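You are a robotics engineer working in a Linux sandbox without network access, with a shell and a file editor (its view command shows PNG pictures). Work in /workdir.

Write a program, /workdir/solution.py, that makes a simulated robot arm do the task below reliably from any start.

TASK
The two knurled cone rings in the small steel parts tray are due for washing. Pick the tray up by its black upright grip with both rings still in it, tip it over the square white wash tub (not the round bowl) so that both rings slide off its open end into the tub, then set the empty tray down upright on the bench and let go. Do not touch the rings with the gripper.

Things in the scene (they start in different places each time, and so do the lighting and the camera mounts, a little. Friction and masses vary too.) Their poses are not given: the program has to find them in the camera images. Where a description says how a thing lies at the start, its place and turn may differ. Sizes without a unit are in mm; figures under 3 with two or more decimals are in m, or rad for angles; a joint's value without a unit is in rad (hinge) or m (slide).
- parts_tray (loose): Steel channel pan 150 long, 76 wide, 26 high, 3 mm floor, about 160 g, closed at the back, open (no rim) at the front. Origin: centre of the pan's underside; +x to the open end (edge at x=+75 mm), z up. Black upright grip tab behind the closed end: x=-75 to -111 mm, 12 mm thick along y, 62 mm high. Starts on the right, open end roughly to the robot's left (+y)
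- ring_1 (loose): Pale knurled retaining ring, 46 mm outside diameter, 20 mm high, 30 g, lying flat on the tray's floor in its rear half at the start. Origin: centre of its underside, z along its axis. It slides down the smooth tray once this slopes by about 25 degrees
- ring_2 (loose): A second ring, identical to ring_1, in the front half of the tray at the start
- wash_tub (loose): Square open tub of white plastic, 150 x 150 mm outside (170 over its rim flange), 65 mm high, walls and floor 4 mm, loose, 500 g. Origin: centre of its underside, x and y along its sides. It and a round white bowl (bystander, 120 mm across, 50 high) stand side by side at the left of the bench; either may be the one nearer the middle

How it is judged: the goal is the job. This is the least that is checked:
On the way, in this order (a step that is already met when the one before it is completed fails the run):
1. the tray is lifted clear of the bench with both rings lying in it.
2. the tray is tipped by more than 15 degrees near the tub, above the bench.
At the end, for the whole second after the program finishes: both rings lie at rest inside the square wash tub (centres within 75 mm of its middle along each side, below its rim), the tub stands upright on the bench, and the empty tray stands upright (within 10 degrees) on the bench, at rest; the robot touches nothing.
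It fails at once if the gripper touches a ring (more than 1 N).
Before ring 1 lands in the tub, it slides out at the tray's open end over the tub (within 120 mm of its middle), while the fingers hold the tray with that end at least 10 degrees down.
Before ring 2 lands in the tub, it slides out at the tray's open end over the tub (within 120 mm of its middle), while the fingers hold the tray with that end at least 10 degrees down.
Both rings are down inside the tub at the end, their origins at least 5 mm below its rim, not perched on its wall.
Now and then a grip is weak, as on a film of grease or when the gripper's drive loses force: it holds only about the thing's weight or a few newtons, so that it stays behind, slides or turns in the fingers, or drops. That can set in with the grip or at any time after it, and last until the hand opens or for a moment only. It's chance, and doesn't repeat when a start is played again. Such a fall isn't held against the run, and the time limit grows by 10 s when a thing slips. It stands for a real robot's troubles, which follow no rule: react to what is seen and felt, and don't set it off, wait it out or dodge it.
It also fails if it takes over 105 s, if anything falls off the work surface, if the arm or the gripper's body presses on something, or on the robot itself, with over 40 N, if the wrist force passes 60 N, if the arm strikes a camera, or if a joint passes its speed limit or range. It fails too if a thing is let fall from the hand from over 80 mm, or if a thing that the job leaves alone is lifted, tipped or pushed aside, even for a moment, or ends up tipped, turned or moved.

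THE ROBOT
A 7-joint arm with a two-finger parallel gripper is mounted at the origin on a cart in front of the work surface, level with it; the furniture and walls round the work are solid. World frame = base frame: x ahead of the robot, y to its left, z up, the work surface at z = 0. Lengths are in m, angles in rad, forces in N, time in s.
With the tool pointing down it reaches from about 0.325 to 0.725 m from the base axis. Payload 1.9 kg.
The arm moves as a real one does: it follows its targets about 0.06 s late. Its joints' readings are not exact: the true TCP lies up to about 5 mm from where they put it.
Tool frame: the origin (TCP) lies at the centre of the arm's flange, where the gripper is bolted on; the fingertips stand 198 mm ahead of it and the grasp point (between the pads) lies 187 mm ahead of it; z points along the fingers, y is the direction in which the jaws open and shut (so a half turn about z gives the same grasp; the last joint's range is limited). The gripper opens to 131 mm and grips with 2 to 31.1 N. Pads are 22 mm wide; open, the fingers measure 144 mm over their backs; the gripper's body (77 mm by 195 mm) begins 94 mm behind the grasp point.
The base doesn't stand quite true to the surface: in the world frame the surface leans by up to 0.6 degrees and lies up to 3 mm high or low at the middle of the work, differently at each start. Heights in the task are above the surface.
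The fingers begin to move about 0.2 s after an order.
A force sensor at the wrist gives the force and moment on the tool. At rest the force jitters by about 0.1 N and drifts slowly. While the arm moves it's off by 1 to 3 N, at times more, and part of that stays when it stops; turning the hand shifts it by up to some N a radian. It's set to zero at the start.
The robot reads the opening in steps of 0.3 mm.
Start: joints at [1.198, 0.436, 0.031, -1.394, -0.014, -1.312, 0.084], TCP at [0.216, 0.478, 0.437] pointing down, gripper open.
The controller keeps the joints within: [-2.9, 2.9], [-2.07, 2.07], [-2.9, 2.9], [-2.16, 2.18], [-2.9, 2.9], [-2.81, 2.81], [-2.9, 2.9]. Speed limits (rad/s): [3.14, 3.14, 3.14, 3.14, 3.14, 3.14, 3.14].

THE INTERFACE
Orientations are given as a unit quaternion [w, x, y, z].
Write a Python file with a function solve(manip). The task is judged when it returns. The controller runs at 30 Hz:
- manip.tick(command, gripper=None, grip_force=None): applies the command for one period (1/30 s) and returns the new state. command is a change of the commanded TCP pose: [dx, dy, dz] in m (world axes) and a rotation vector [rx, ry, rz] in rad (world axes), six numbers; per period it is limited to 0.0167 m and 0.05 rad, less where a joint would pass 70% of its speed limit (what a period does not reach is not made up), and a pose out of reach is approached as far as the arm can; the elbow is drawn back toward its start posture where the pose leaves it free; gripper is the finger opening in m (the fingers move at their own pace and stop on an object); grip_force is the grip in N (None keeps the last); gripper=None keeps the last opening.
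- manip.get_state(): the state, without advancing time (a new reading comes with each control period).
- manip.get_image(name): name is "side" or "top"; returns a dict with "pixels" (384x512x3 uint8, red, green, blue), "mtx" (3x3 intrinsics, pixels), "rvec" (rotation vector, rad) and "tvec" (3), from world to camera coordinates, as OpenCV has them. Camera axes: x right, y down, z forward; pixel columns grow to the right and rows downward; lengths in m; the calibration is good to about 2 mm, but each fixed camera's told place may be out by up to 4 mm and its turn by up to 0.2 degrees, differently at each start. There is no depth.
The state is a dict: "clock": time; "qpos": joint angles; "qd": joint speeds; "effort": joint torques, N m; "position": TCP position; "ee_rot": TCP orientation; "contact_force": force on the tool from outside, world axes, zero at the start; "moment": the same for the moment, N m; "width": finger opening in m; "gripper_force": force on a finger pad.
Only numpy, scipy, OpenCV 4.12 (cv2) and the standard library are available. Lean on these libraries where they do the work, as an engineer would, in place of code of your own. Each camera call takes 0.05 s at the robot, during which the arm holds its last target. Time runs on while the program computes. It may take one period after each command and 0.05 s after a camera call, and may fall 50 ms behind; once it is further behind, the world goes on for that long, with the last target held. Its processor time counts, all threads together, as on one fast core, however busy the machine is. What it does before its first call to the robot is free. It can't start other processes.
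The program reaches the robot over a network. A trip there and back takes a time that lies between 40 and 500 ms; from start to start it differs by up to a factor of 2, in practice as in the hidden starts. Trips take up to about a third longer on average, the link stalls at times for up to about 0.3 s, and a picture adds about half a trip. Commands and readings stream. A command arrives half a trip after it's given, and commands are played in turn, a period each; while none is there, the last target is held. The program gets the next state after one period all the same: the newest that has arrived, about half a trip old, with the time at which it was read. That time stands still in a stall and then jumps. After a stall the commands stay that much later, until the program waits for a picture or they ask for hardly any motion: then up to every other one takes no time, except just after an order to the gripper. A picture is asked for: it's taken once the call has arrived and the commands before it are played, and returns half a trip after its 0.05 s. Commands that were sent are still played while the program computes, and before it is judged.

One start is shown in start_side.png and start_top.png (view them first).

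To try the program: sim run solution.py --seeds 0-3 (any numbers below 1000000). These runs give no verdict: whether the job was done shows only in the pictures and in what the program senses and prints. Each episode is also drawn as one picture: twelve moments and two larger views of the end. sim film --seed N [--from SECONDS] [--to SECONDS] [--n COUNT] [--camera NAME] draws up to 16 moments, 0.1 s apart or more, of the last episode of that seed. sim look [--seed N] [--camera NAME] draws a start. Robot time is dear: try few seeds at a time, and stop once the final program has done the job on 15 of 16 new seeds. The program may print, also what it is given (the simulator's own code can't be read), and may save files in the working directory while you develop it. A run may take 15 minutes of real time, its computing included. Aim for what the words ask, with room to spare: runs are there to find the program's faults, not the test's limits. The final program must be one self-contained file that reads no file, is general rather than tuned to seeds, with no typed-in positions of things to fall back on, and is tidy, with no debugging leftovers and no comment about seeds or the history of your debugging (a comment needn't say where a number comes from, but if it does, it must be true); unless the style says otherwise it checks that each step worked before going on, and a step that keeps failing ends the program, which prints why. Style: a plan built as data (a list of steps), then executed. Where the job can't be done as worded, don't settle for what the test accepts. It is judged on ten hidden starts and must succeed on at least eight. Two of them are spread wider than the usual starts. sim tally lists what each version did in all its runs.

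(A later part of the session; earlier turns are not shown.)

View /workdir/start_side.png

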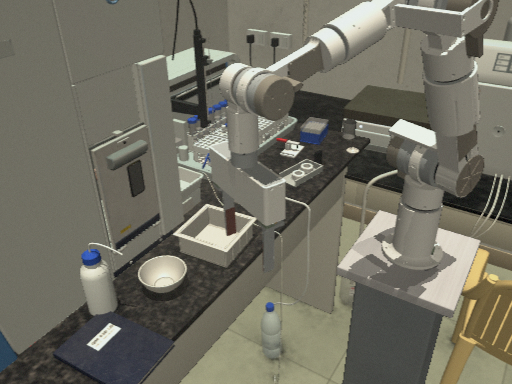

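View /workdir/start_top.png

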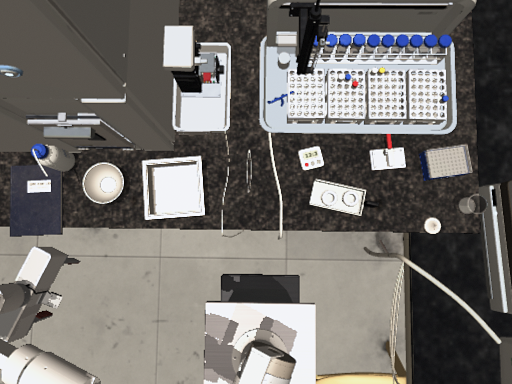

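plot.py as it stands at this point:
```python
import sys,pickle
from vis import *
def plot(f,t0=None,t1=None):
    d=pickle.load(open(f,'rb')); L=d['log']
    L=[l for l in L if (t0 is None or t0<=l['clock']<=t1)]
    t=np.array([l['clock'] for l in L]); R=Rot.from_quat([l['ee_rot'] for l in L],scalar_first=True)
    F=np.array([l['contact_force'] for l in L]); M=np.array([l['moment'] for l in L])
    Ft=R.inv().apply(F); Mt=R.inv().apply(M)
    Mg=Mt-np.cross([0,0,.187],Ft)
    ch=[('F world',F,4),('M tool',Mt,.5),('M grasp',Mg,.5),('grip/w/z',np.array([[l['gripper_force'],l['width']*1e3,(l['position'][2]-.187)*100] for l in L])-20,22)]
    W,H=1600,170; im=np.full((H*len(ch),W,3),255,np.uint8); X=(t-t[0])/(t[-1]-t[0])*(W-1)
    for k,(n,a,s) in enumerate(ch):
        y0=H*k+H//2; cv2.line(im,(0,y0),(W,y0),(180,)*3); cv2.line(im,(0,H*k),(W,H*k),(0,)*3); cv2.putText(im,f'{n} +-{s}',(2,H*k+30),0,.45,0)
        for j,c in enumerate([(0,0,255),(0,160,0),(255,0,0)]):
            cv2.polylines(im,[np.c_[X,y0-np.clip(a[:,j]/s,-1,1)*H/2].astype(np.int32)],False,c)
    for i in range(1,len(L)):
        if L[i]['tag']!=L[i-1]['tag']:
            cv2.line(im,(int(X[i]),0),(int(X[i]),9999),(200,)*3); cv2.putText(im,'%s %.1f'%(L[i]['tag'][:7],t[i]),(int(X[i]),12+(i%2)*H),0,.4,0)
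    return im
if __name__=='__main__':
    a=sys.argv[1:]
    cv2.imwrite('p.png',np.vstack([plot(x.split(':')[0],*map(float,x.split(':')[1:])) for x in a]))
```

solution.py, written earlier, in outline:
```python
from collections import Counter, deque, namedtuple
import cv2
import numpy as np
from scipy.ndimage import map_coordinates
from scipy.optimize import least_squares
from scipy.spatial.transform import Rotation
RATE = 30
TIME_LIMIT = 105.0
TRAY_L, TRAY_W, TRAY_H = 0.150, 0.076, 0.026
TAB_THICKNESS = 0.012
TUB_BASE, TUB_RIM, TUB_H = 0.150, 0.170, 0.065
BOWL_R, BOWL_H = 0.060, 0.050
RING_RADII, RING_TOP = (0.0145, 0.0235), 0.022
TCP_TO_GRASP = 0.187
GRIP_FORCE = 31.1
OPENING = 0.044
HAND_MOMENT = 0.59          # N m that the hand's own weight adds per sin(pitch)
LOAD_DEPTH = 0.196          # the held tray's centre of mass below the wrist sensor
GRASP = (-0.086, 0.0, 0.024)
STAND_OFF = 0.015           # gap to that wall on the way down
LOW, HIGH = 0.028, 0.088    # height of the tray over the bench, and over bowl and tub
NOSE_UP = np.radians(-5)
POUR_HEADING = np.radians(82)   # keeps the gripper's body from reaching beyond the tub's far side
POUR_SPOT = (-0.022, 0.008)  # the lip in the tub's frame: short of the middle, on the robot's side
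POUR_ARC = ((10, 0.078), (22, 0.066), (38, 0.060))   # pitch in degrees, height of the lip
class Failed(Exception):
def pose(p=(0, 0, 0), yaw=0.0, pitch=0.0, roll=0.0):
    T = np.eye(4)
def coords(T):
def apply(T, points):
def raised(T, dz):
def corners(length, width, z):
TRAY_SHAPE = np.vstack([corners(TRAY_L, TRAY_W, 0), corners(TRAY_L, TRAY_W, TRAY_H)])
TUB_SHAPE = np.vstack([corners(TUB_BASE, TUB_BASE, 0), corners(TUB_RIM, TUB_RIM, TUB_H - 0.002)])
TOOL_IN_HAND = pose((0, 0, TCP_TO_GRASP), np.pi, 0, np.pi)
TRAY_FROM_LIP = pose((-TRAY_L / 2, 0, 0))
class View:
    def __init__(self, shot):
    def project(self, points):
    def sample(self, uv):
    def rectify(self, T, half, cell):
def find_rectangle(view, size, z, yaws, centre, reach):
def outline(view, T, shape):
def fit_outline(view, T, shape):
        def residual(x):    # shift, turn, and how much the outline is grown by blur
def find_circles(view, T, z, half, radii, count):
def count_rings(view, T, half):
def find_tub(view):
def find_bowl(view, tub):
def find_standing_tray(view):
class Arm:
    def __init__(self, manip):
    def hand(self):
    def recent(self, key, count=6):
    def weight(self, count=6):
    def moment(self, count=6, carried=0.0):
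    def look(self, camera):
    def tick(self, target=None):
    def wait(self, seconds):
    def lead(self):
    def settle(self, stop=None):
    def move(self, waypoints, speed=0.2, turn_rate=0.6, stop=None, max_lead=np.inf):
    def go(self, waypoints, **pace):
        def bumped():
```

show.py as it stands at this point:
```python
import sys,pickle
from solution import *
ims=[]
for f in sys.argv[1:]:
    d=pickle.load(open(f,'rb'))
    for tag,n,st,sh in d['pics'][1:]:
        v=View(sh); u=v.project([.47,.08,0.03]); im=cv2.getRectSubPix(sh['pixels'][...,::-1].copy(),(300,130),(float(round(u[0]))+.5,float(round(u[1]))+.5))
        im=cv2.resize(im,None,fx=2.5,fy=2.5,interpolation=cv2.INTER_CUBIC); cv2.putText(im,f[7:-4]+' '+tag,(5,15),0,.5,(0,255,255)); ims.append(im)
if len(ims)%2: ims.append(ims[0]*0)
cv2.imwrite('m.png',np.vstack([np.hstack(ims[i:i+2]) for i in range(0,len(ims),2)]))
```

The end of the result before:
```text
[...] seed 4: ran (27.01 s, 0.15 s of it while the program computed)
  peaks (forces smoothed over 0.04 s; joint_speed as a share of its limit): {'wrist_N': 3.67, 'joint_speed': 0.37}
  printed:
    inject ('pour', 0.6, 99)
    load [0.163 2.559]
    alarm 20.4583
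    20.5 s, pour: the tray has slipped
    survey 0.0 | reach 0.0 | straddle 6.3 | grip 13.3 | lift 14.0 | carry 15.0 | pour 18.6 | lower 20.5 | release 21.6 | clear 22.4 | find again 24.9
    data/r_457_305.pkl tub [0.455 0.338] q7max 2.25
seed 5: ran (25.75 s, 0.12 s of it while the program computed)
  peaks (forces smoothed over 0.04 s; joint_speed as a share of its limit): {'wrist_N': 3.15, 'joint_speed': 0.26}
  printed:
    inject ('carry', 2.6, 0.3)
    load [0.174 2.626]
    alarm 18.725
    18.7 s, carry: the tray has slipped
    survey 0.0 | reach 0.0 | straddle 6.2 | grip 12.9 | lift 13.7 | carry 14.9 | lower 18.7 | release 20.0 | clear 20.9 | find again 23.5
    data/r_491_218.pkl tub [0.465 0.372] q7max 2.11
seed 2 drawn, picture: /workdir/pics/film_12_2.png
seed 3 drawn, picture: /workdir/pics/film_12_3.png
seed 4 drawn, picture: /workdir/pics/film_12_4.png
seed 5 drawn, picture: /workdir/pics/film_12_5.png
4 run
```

```bash
cd /workdir; mkdir -p inj1; cp data/r_* inj1/; python3 plot.py data/r_473_176.pkl:13:22 data/r_434_210.pkl:13:20;cp p.png p1.png;  python3 plot.py data/r_457_305.pkl:17:24 data/r_491_218.pkl:16:22; sed -i 's/(300,130)/(240,150)/; s/\[.47,.08,0.03\]/[.47,.17,0.05]/; s/if len(ims)%2: ims.append(ims\[0\]\*0)/ims+=[ims[0]*0]*(-len(ims)%3)/; s/ims\[i:i+2\]) for i in range(0,len(ims),2)/ims[i:i+3]) for i in range(0,len(ims),3)/' show.py; python3 show.py data/r_*
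```

View /workdir/m.png

View /workdir/p1.png

View /workdir/p.png

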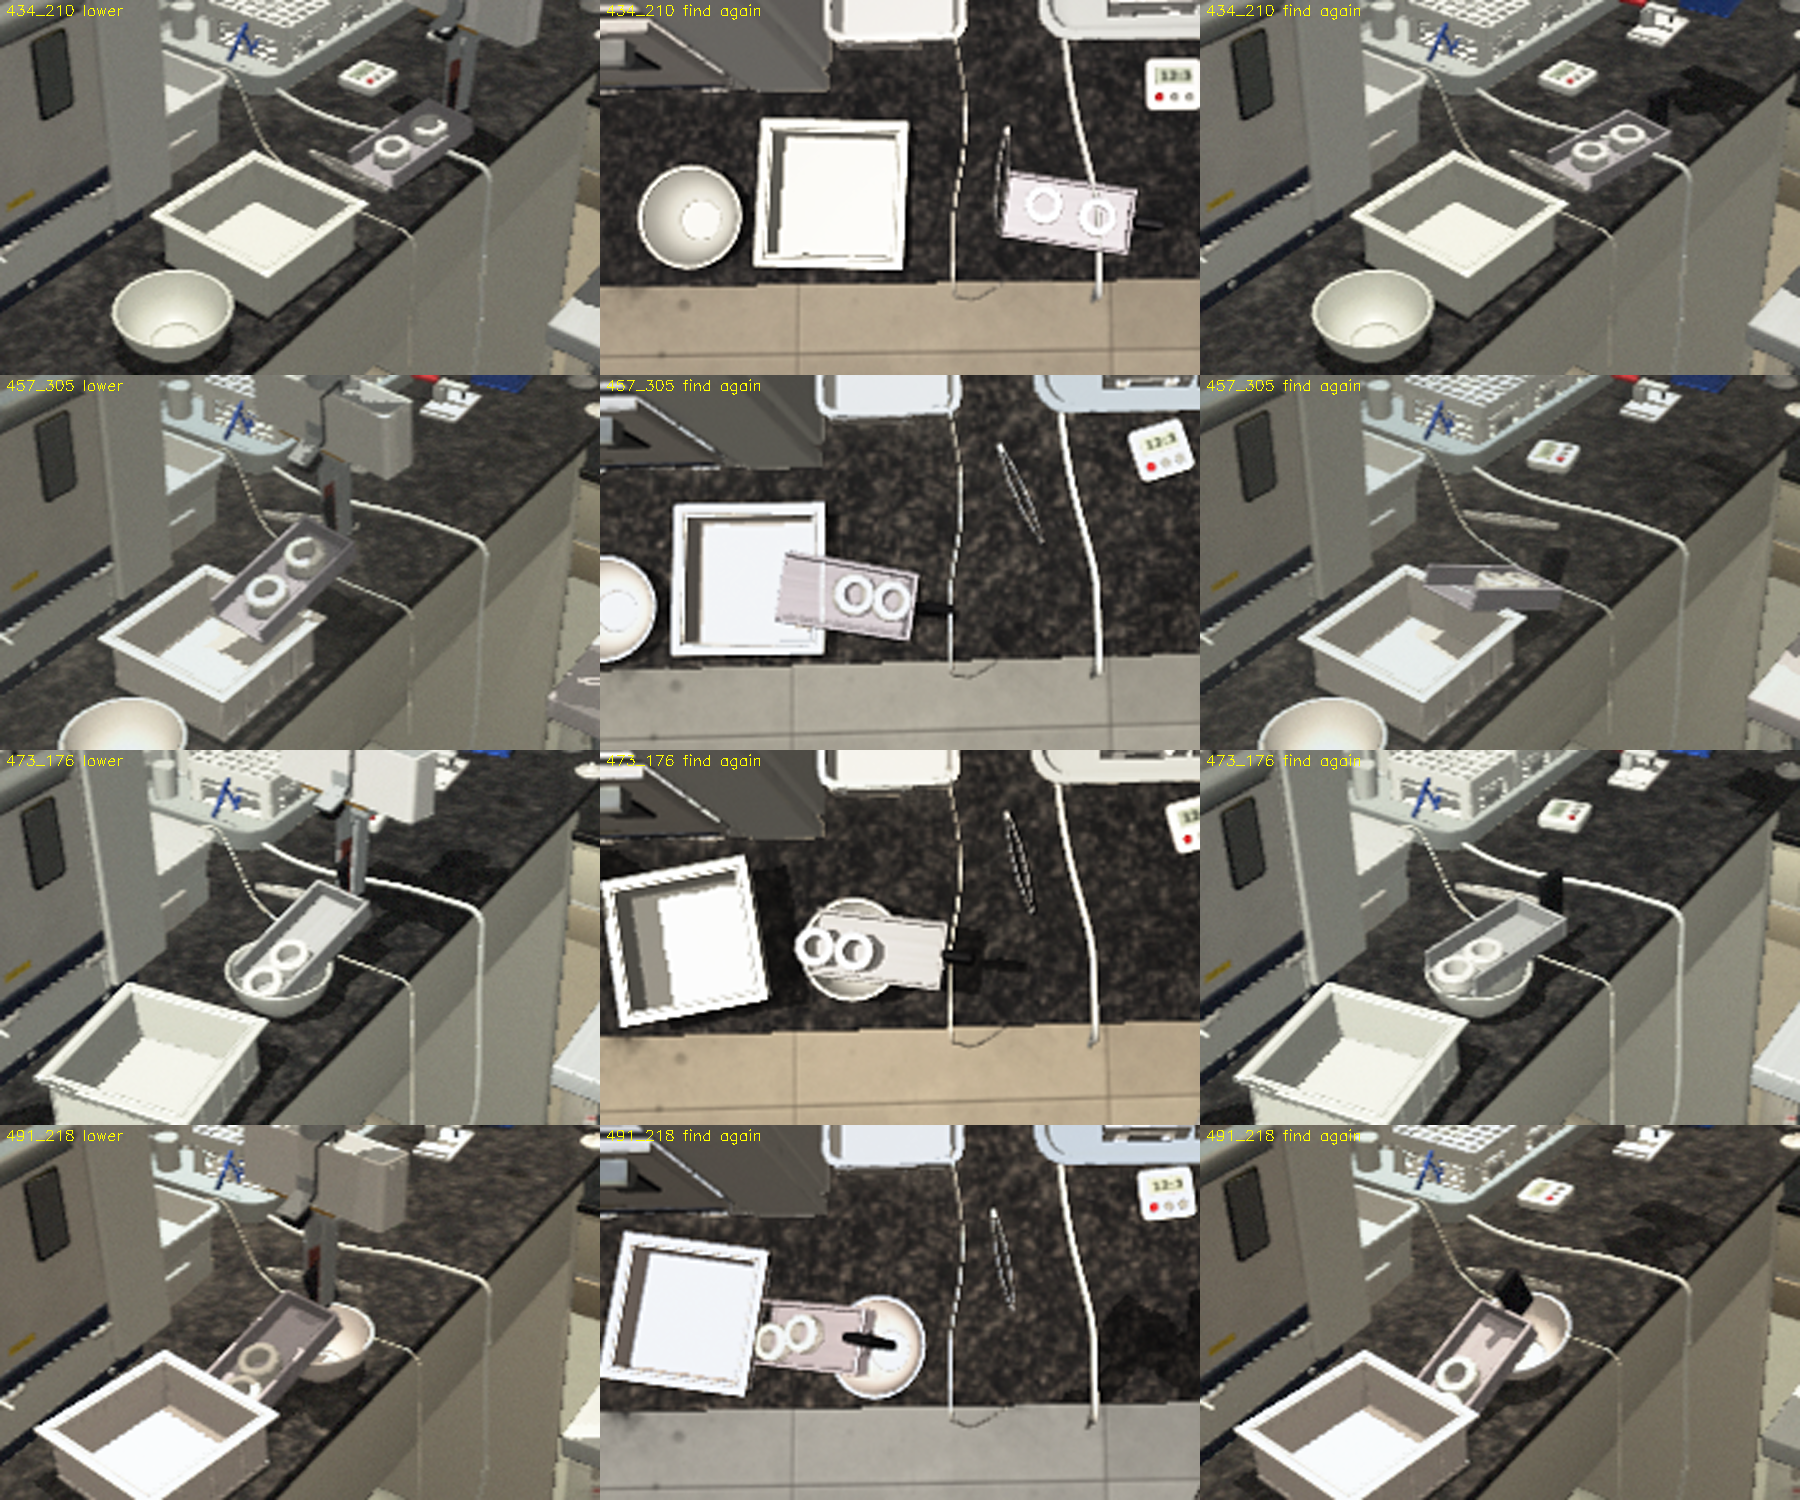

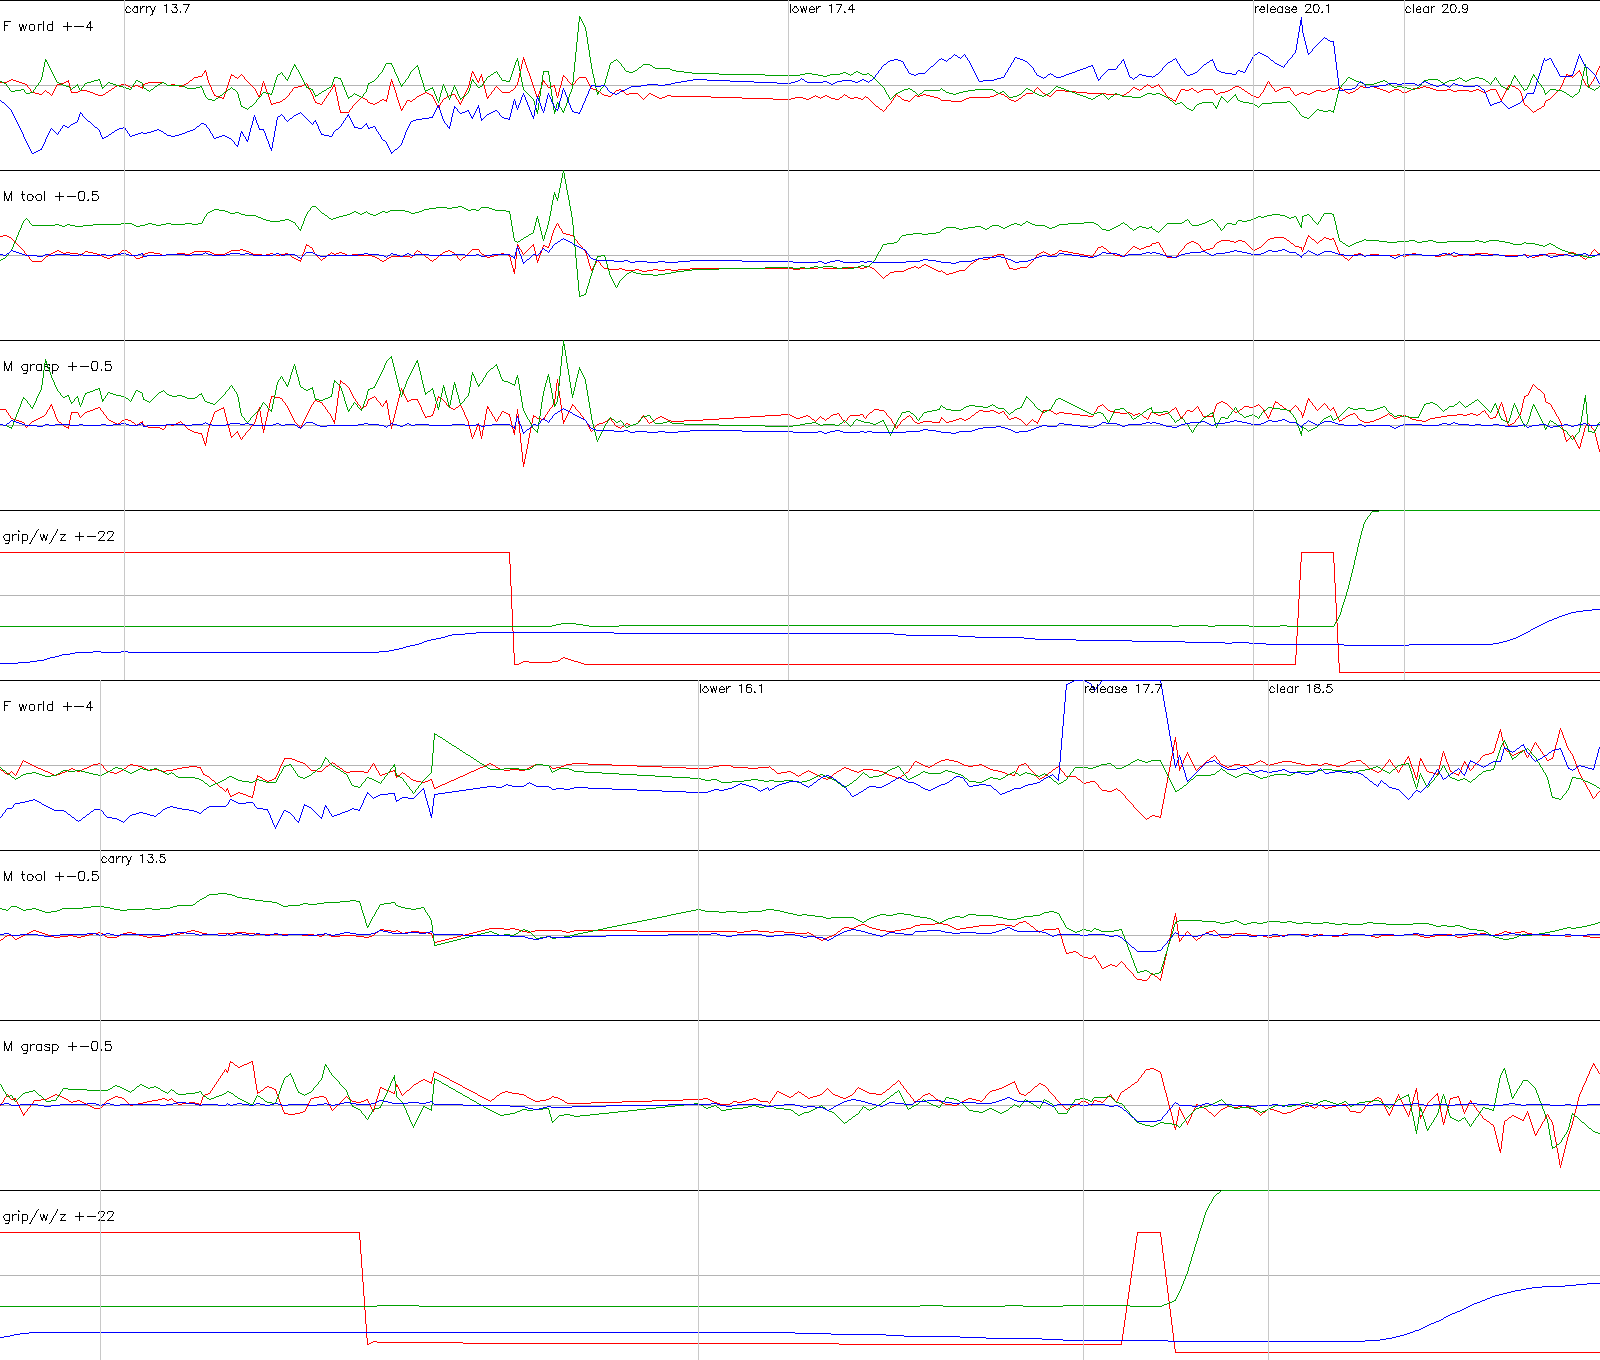

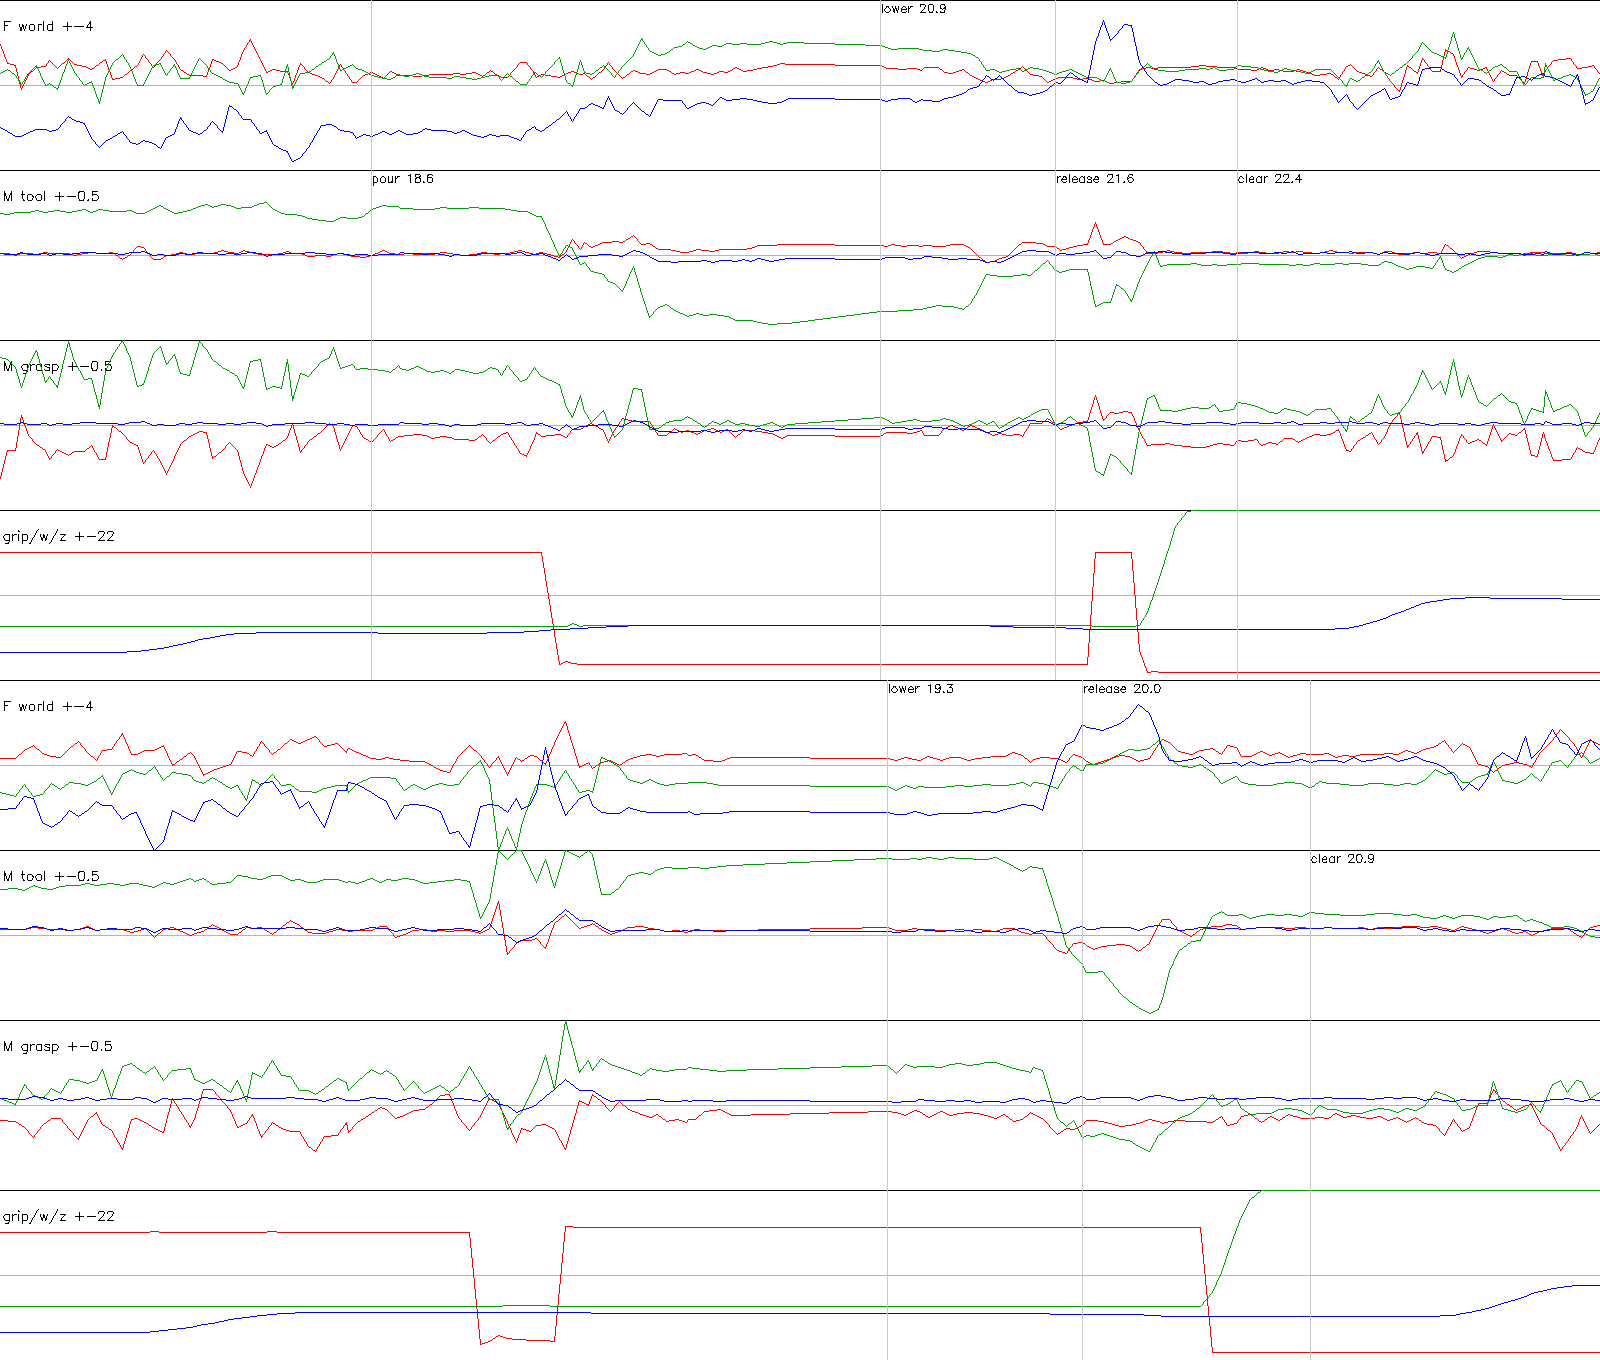

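```bash
cd /workdir; cat > proto.py <<'E'
from solution import *
import pickle,glob,time
cv2.setNumThreads(1)
def wire(shape, pairs, spacing=0.012):
    pts,dirs=[],[]
    for i,j in pairs:
        d=shape[j]-shape[i]; L=np.linalg.norm(d); n=max(2,round(L/spacing))
        for s in (np.arange(n)+.5)/n: pts.append(shape[i]+s*d); dirs.append(d/L)
    return np.array([pts,np.array(pts)+0.001*np.array(dirs)],np.float32)
TRAY_EDGES=wire(TRAY_SHAPE,[(0,1),(1,2),(2,3),(3,0),(4,5),(5,6),(6,7),(0,4),(3,7),(0,3),(5,6)])
TUB_EDGES=wire(corners(TUB_RIM,TUB_RIM,TUB_H-.001),[(0,1),(1,2),(2,3),(3,0)])
EPS=0.12
def field(view,blur):
    key=('f',blur)
    if key not in view.__dict__:
        im=np.sqrt(view.grey)
        g=(cv2.Scharr(im,-1,1,0)+1j*cv2.Scharr(im,-1,0,1))/32
        e=np.abs(g)**2
        f=g**2/(0.5*e+0.5*cv2.GaussianBlur(e,(0,0),1.5)+EPS**2)
        view.__dict__[key]=cv2.GaussianBlur(np.dstack([f.real,f.imag]).astype(np.float32),(0,0),blur)
    return view.__dict__[key]
def poses(q):
    T=np.zeros((len(q),4,4)); T[:,3,3]=1; T[:,:3,3]=q[:,:3]; T[:,:3,:3]=Rotation.from_euler('ZYX',q[:,3:6]).as_matrix(); return T
def match(view,edges,Ts,blur,shift=(0,0)):
    P=(view.K@np.c_[view.R,view.t]@Ts).astype(np.float32)
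    X=np.concatenate([edges.reshape(-1,3),np.ones((edges.size//3,1),np.float32)],1)
    q=(P.reshape(-1,4)@X.T).reshape(len(Ts),3,2,-1)
    u,v=q[:,0]/q[:,2],q[:,1]/q[:,2]
    du,dv=u[:,1]-u[:,0],v[:,1]-v[:,0]
    sh=np.asarray(shift,np.float32).reshape(-1,2)
    f=cv2.remap(field(view,blur),u[:,0]+sh[:,:1],v[:,0]+sh[:,1:],cv2.INTER_LINEAR)
    return ((f[...,0]*(dv*dv-du*du)-f[...,1]*2*du*dv)/(du*du+dv*dv+1e-6)).mean(1)
def search(score,lo,hi,step,samples):
    rng=np.random.default_rng(0)
    q=rng.uniform(lo,hi,(samples,len(lo))); s=np.concatenate([score(c,2.0) for c in np.array_split(q,samples//2000+1)])
    for keep,blur,scale in [(samples//200+8,2.0,1),(samples//400+6,1.2,.6),(samples//1000+4,.6,.35),(3,.6,.15)]:
        q=q[np.argsort(-s)[:keep]]
        for _ in range(5):
            c=np.clip(q[:,None]+rng.normal(size=(keep,24,len(lo)))*np.multiply(step,scale)*rng.uniform(.3,1,(keep,24,1)),lo,hi); c[:,0]=q
            s=score(c.reshape(-1,len(lo)),blur).reshape(keep,-1); q=c[np.arange(keep),s.argmax(1)]; s=s.max(1)
    return q[s.argmax()],s.max()
def register(view,edges,T):
    g=np.mgrid[-6:6.1:.5,-6:6.1:.5].reshape(2,-1).T
    s=match(view,edges,np.tile(T,(len(g),1,1)),.6,g); return g[s.argmax()],s.max()
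def hand(st):
    T=np.eye(4); T[:3,:3]=Rotation.from_quat(st['ee_rot'],scalar_first=True).as_matrix(); T[:3,3]=st['position']; return T@np.linalg.inv(TOOL_IN_HAND)
def draw(sh,T,shift=(0,0),txt=''):
    v=View(sh); c=np.round(v.project(T[:3,3])); im=cv2.resize(cv2.getRectSubPix(sh['pixels'][...,::-1].copy(),(101,81),tuple(map(float,c))),None,fx=3,fy=3,interpolation=cv2.INTER_CUBIC)
    for p in v.project(apply(T,TRAY_EDGES[0]))+shift: cv2.circle(im,tuple(np.round((p-c+[50,40])*3+1).astype(int).tolist()),1,(0,0,255),-1)
    cv2.putText(im,txt,(3,14),0,.45,(0,255,255)); return im
def inhand(v,H,shift):
    def T(q): return H@poses(np.c_[q[:,:3],0*q[:,0],q[:,3],0*q[:,0]])@np.linalg.inv(pose(GRASP))
    q,s=search(lambda q,b:match(v,TRAY_EDGES,T(q),b,shift),[-.012,-.004,-.035,-.2],[.025,.004,.01,.9],[.006,.003,.006,.08],2000)
    return q,s,T(q[None])[0]
if __name__=='__main__':
    ims=[]
    for f in sorted(glob.glob('data/e_*')):
        d=pickle.load(open(f,'rb')); sh,s=register(View(d['pics'][0][3]),TUB_EDGES,d['tub']); print('tub shift',sh,s)
        p=d['pics'][2]; sh,s=register(View(p[3]),TRAY_EDGES,p[1]@np.linalg.inv(pose(GRASP))); print('shift',sh,s)
        for p in d['pics'][2:6]:
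            t=time.time(); q,s,T=inhand(View(p[3]),p[1],sh); print(p[0],(q[:3]*1e3).round(),np.degrees(q[3]).round(1),round(s,2),round(time.time()-t,2)); ims.append(draw(p[3],T,sh))
    for f in sorted(glob.glob('inj1/r_*')):
        d=pickle.load(open(f,'rb')); p=d['pics'][1]; H=hand([l for l in d['log'] if l['tag']=='lower'][0])
        q,s,T=inhand(View(p[3]),H,(0,0)); print(f,(q[:3]*1e3).round(),np.degrees(q[3]).round(1),round(s,2)); ims.append(draw(p[3],T))
        a,b=View(d['pics'][2][3]),View(d['pics'][3][3]); c=coords(H@np.linalg.inv(pose(GRASP)))
        t=time.time()
        q,s=search(lambda q,bl:(match(a,TRAY_EDGES,poses(q),bl)+match(b,TRAY_EDGES,poses(q),bl))/2,[c[0]-.04,c[1]-.12,0,c[3]-.35,-.65,-.15],[c[0]+.04,c[1]+.08,.1,c[3]+.35,.85,.15],[.008,.008,.01,.08,.12,.08],20000)
        print('   free',(q[:3]*1e3).round(),np.degrees(q[3:]).round(),round(s,2),round(time.time()-t,2)); T=poses(q[None])[0]
        ims+=[draw(d['pics'][2][3],T),draw(d['pics'][3][3],T)]
    ims+=[ims[0]*0]*(-len(ims)%5)
    cv2.imwrite('m.png',np.vstack([np.hstack(ims[i:i+5]) for i in range(0,len(ims),5)]))
E
OMP_NUM_THREADS=1 python3 proto.py
```

View /workdir/m.png

```text
tub shift [1.5 1.5] 1.0022032
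shift [0. 3.] 0.7790114
lift [-4. -0. -4.] -0.5 0.79 0.08
carry [-7. -4. -5.] -0.2 0.68 0.07
tip2 [3. 1. 3.] 2.9 0.49 0.06
untip [-5. -4. -5.] 0.4 0.72 0.07
tub shift [ 1.5 -2. ] 1.0831864
shift [0. 1.] 0.5518891
lift [14.  4.  9.] -1.1 0.58 0.09
carry [-6. -4. -3.] -0.5 0.57 0.08
tip2 [-1.  4.  3.] 2.2 0.69 0.08
untip [-7. -4. -4.] 1.7 0.63 0.08
inj1/r_434_210.pkl [ -6.  -4. -11.] 10.4 0.56
   free [441. -27.   1.] [81.  0. -3.] 0.73 0.58
inj1/r_457_305.pkl [ 1. -3. -8.] 10.3 0.66
   free [431. 232.  51.] [ 80. -27.   4.] 0.76 0.52
inj1/r_473_176.pkl [18.  4. -2.] 22.7 0.66
   free [456. 192.  45.] [81. -0. -2.] 0.59 0.53
inj1/r_491_218.pkl [ -9.  -4. -22.] 5.8 0.48
   free [441. 262.  35.] [80. 30. -4.] 0.5 0.49
```

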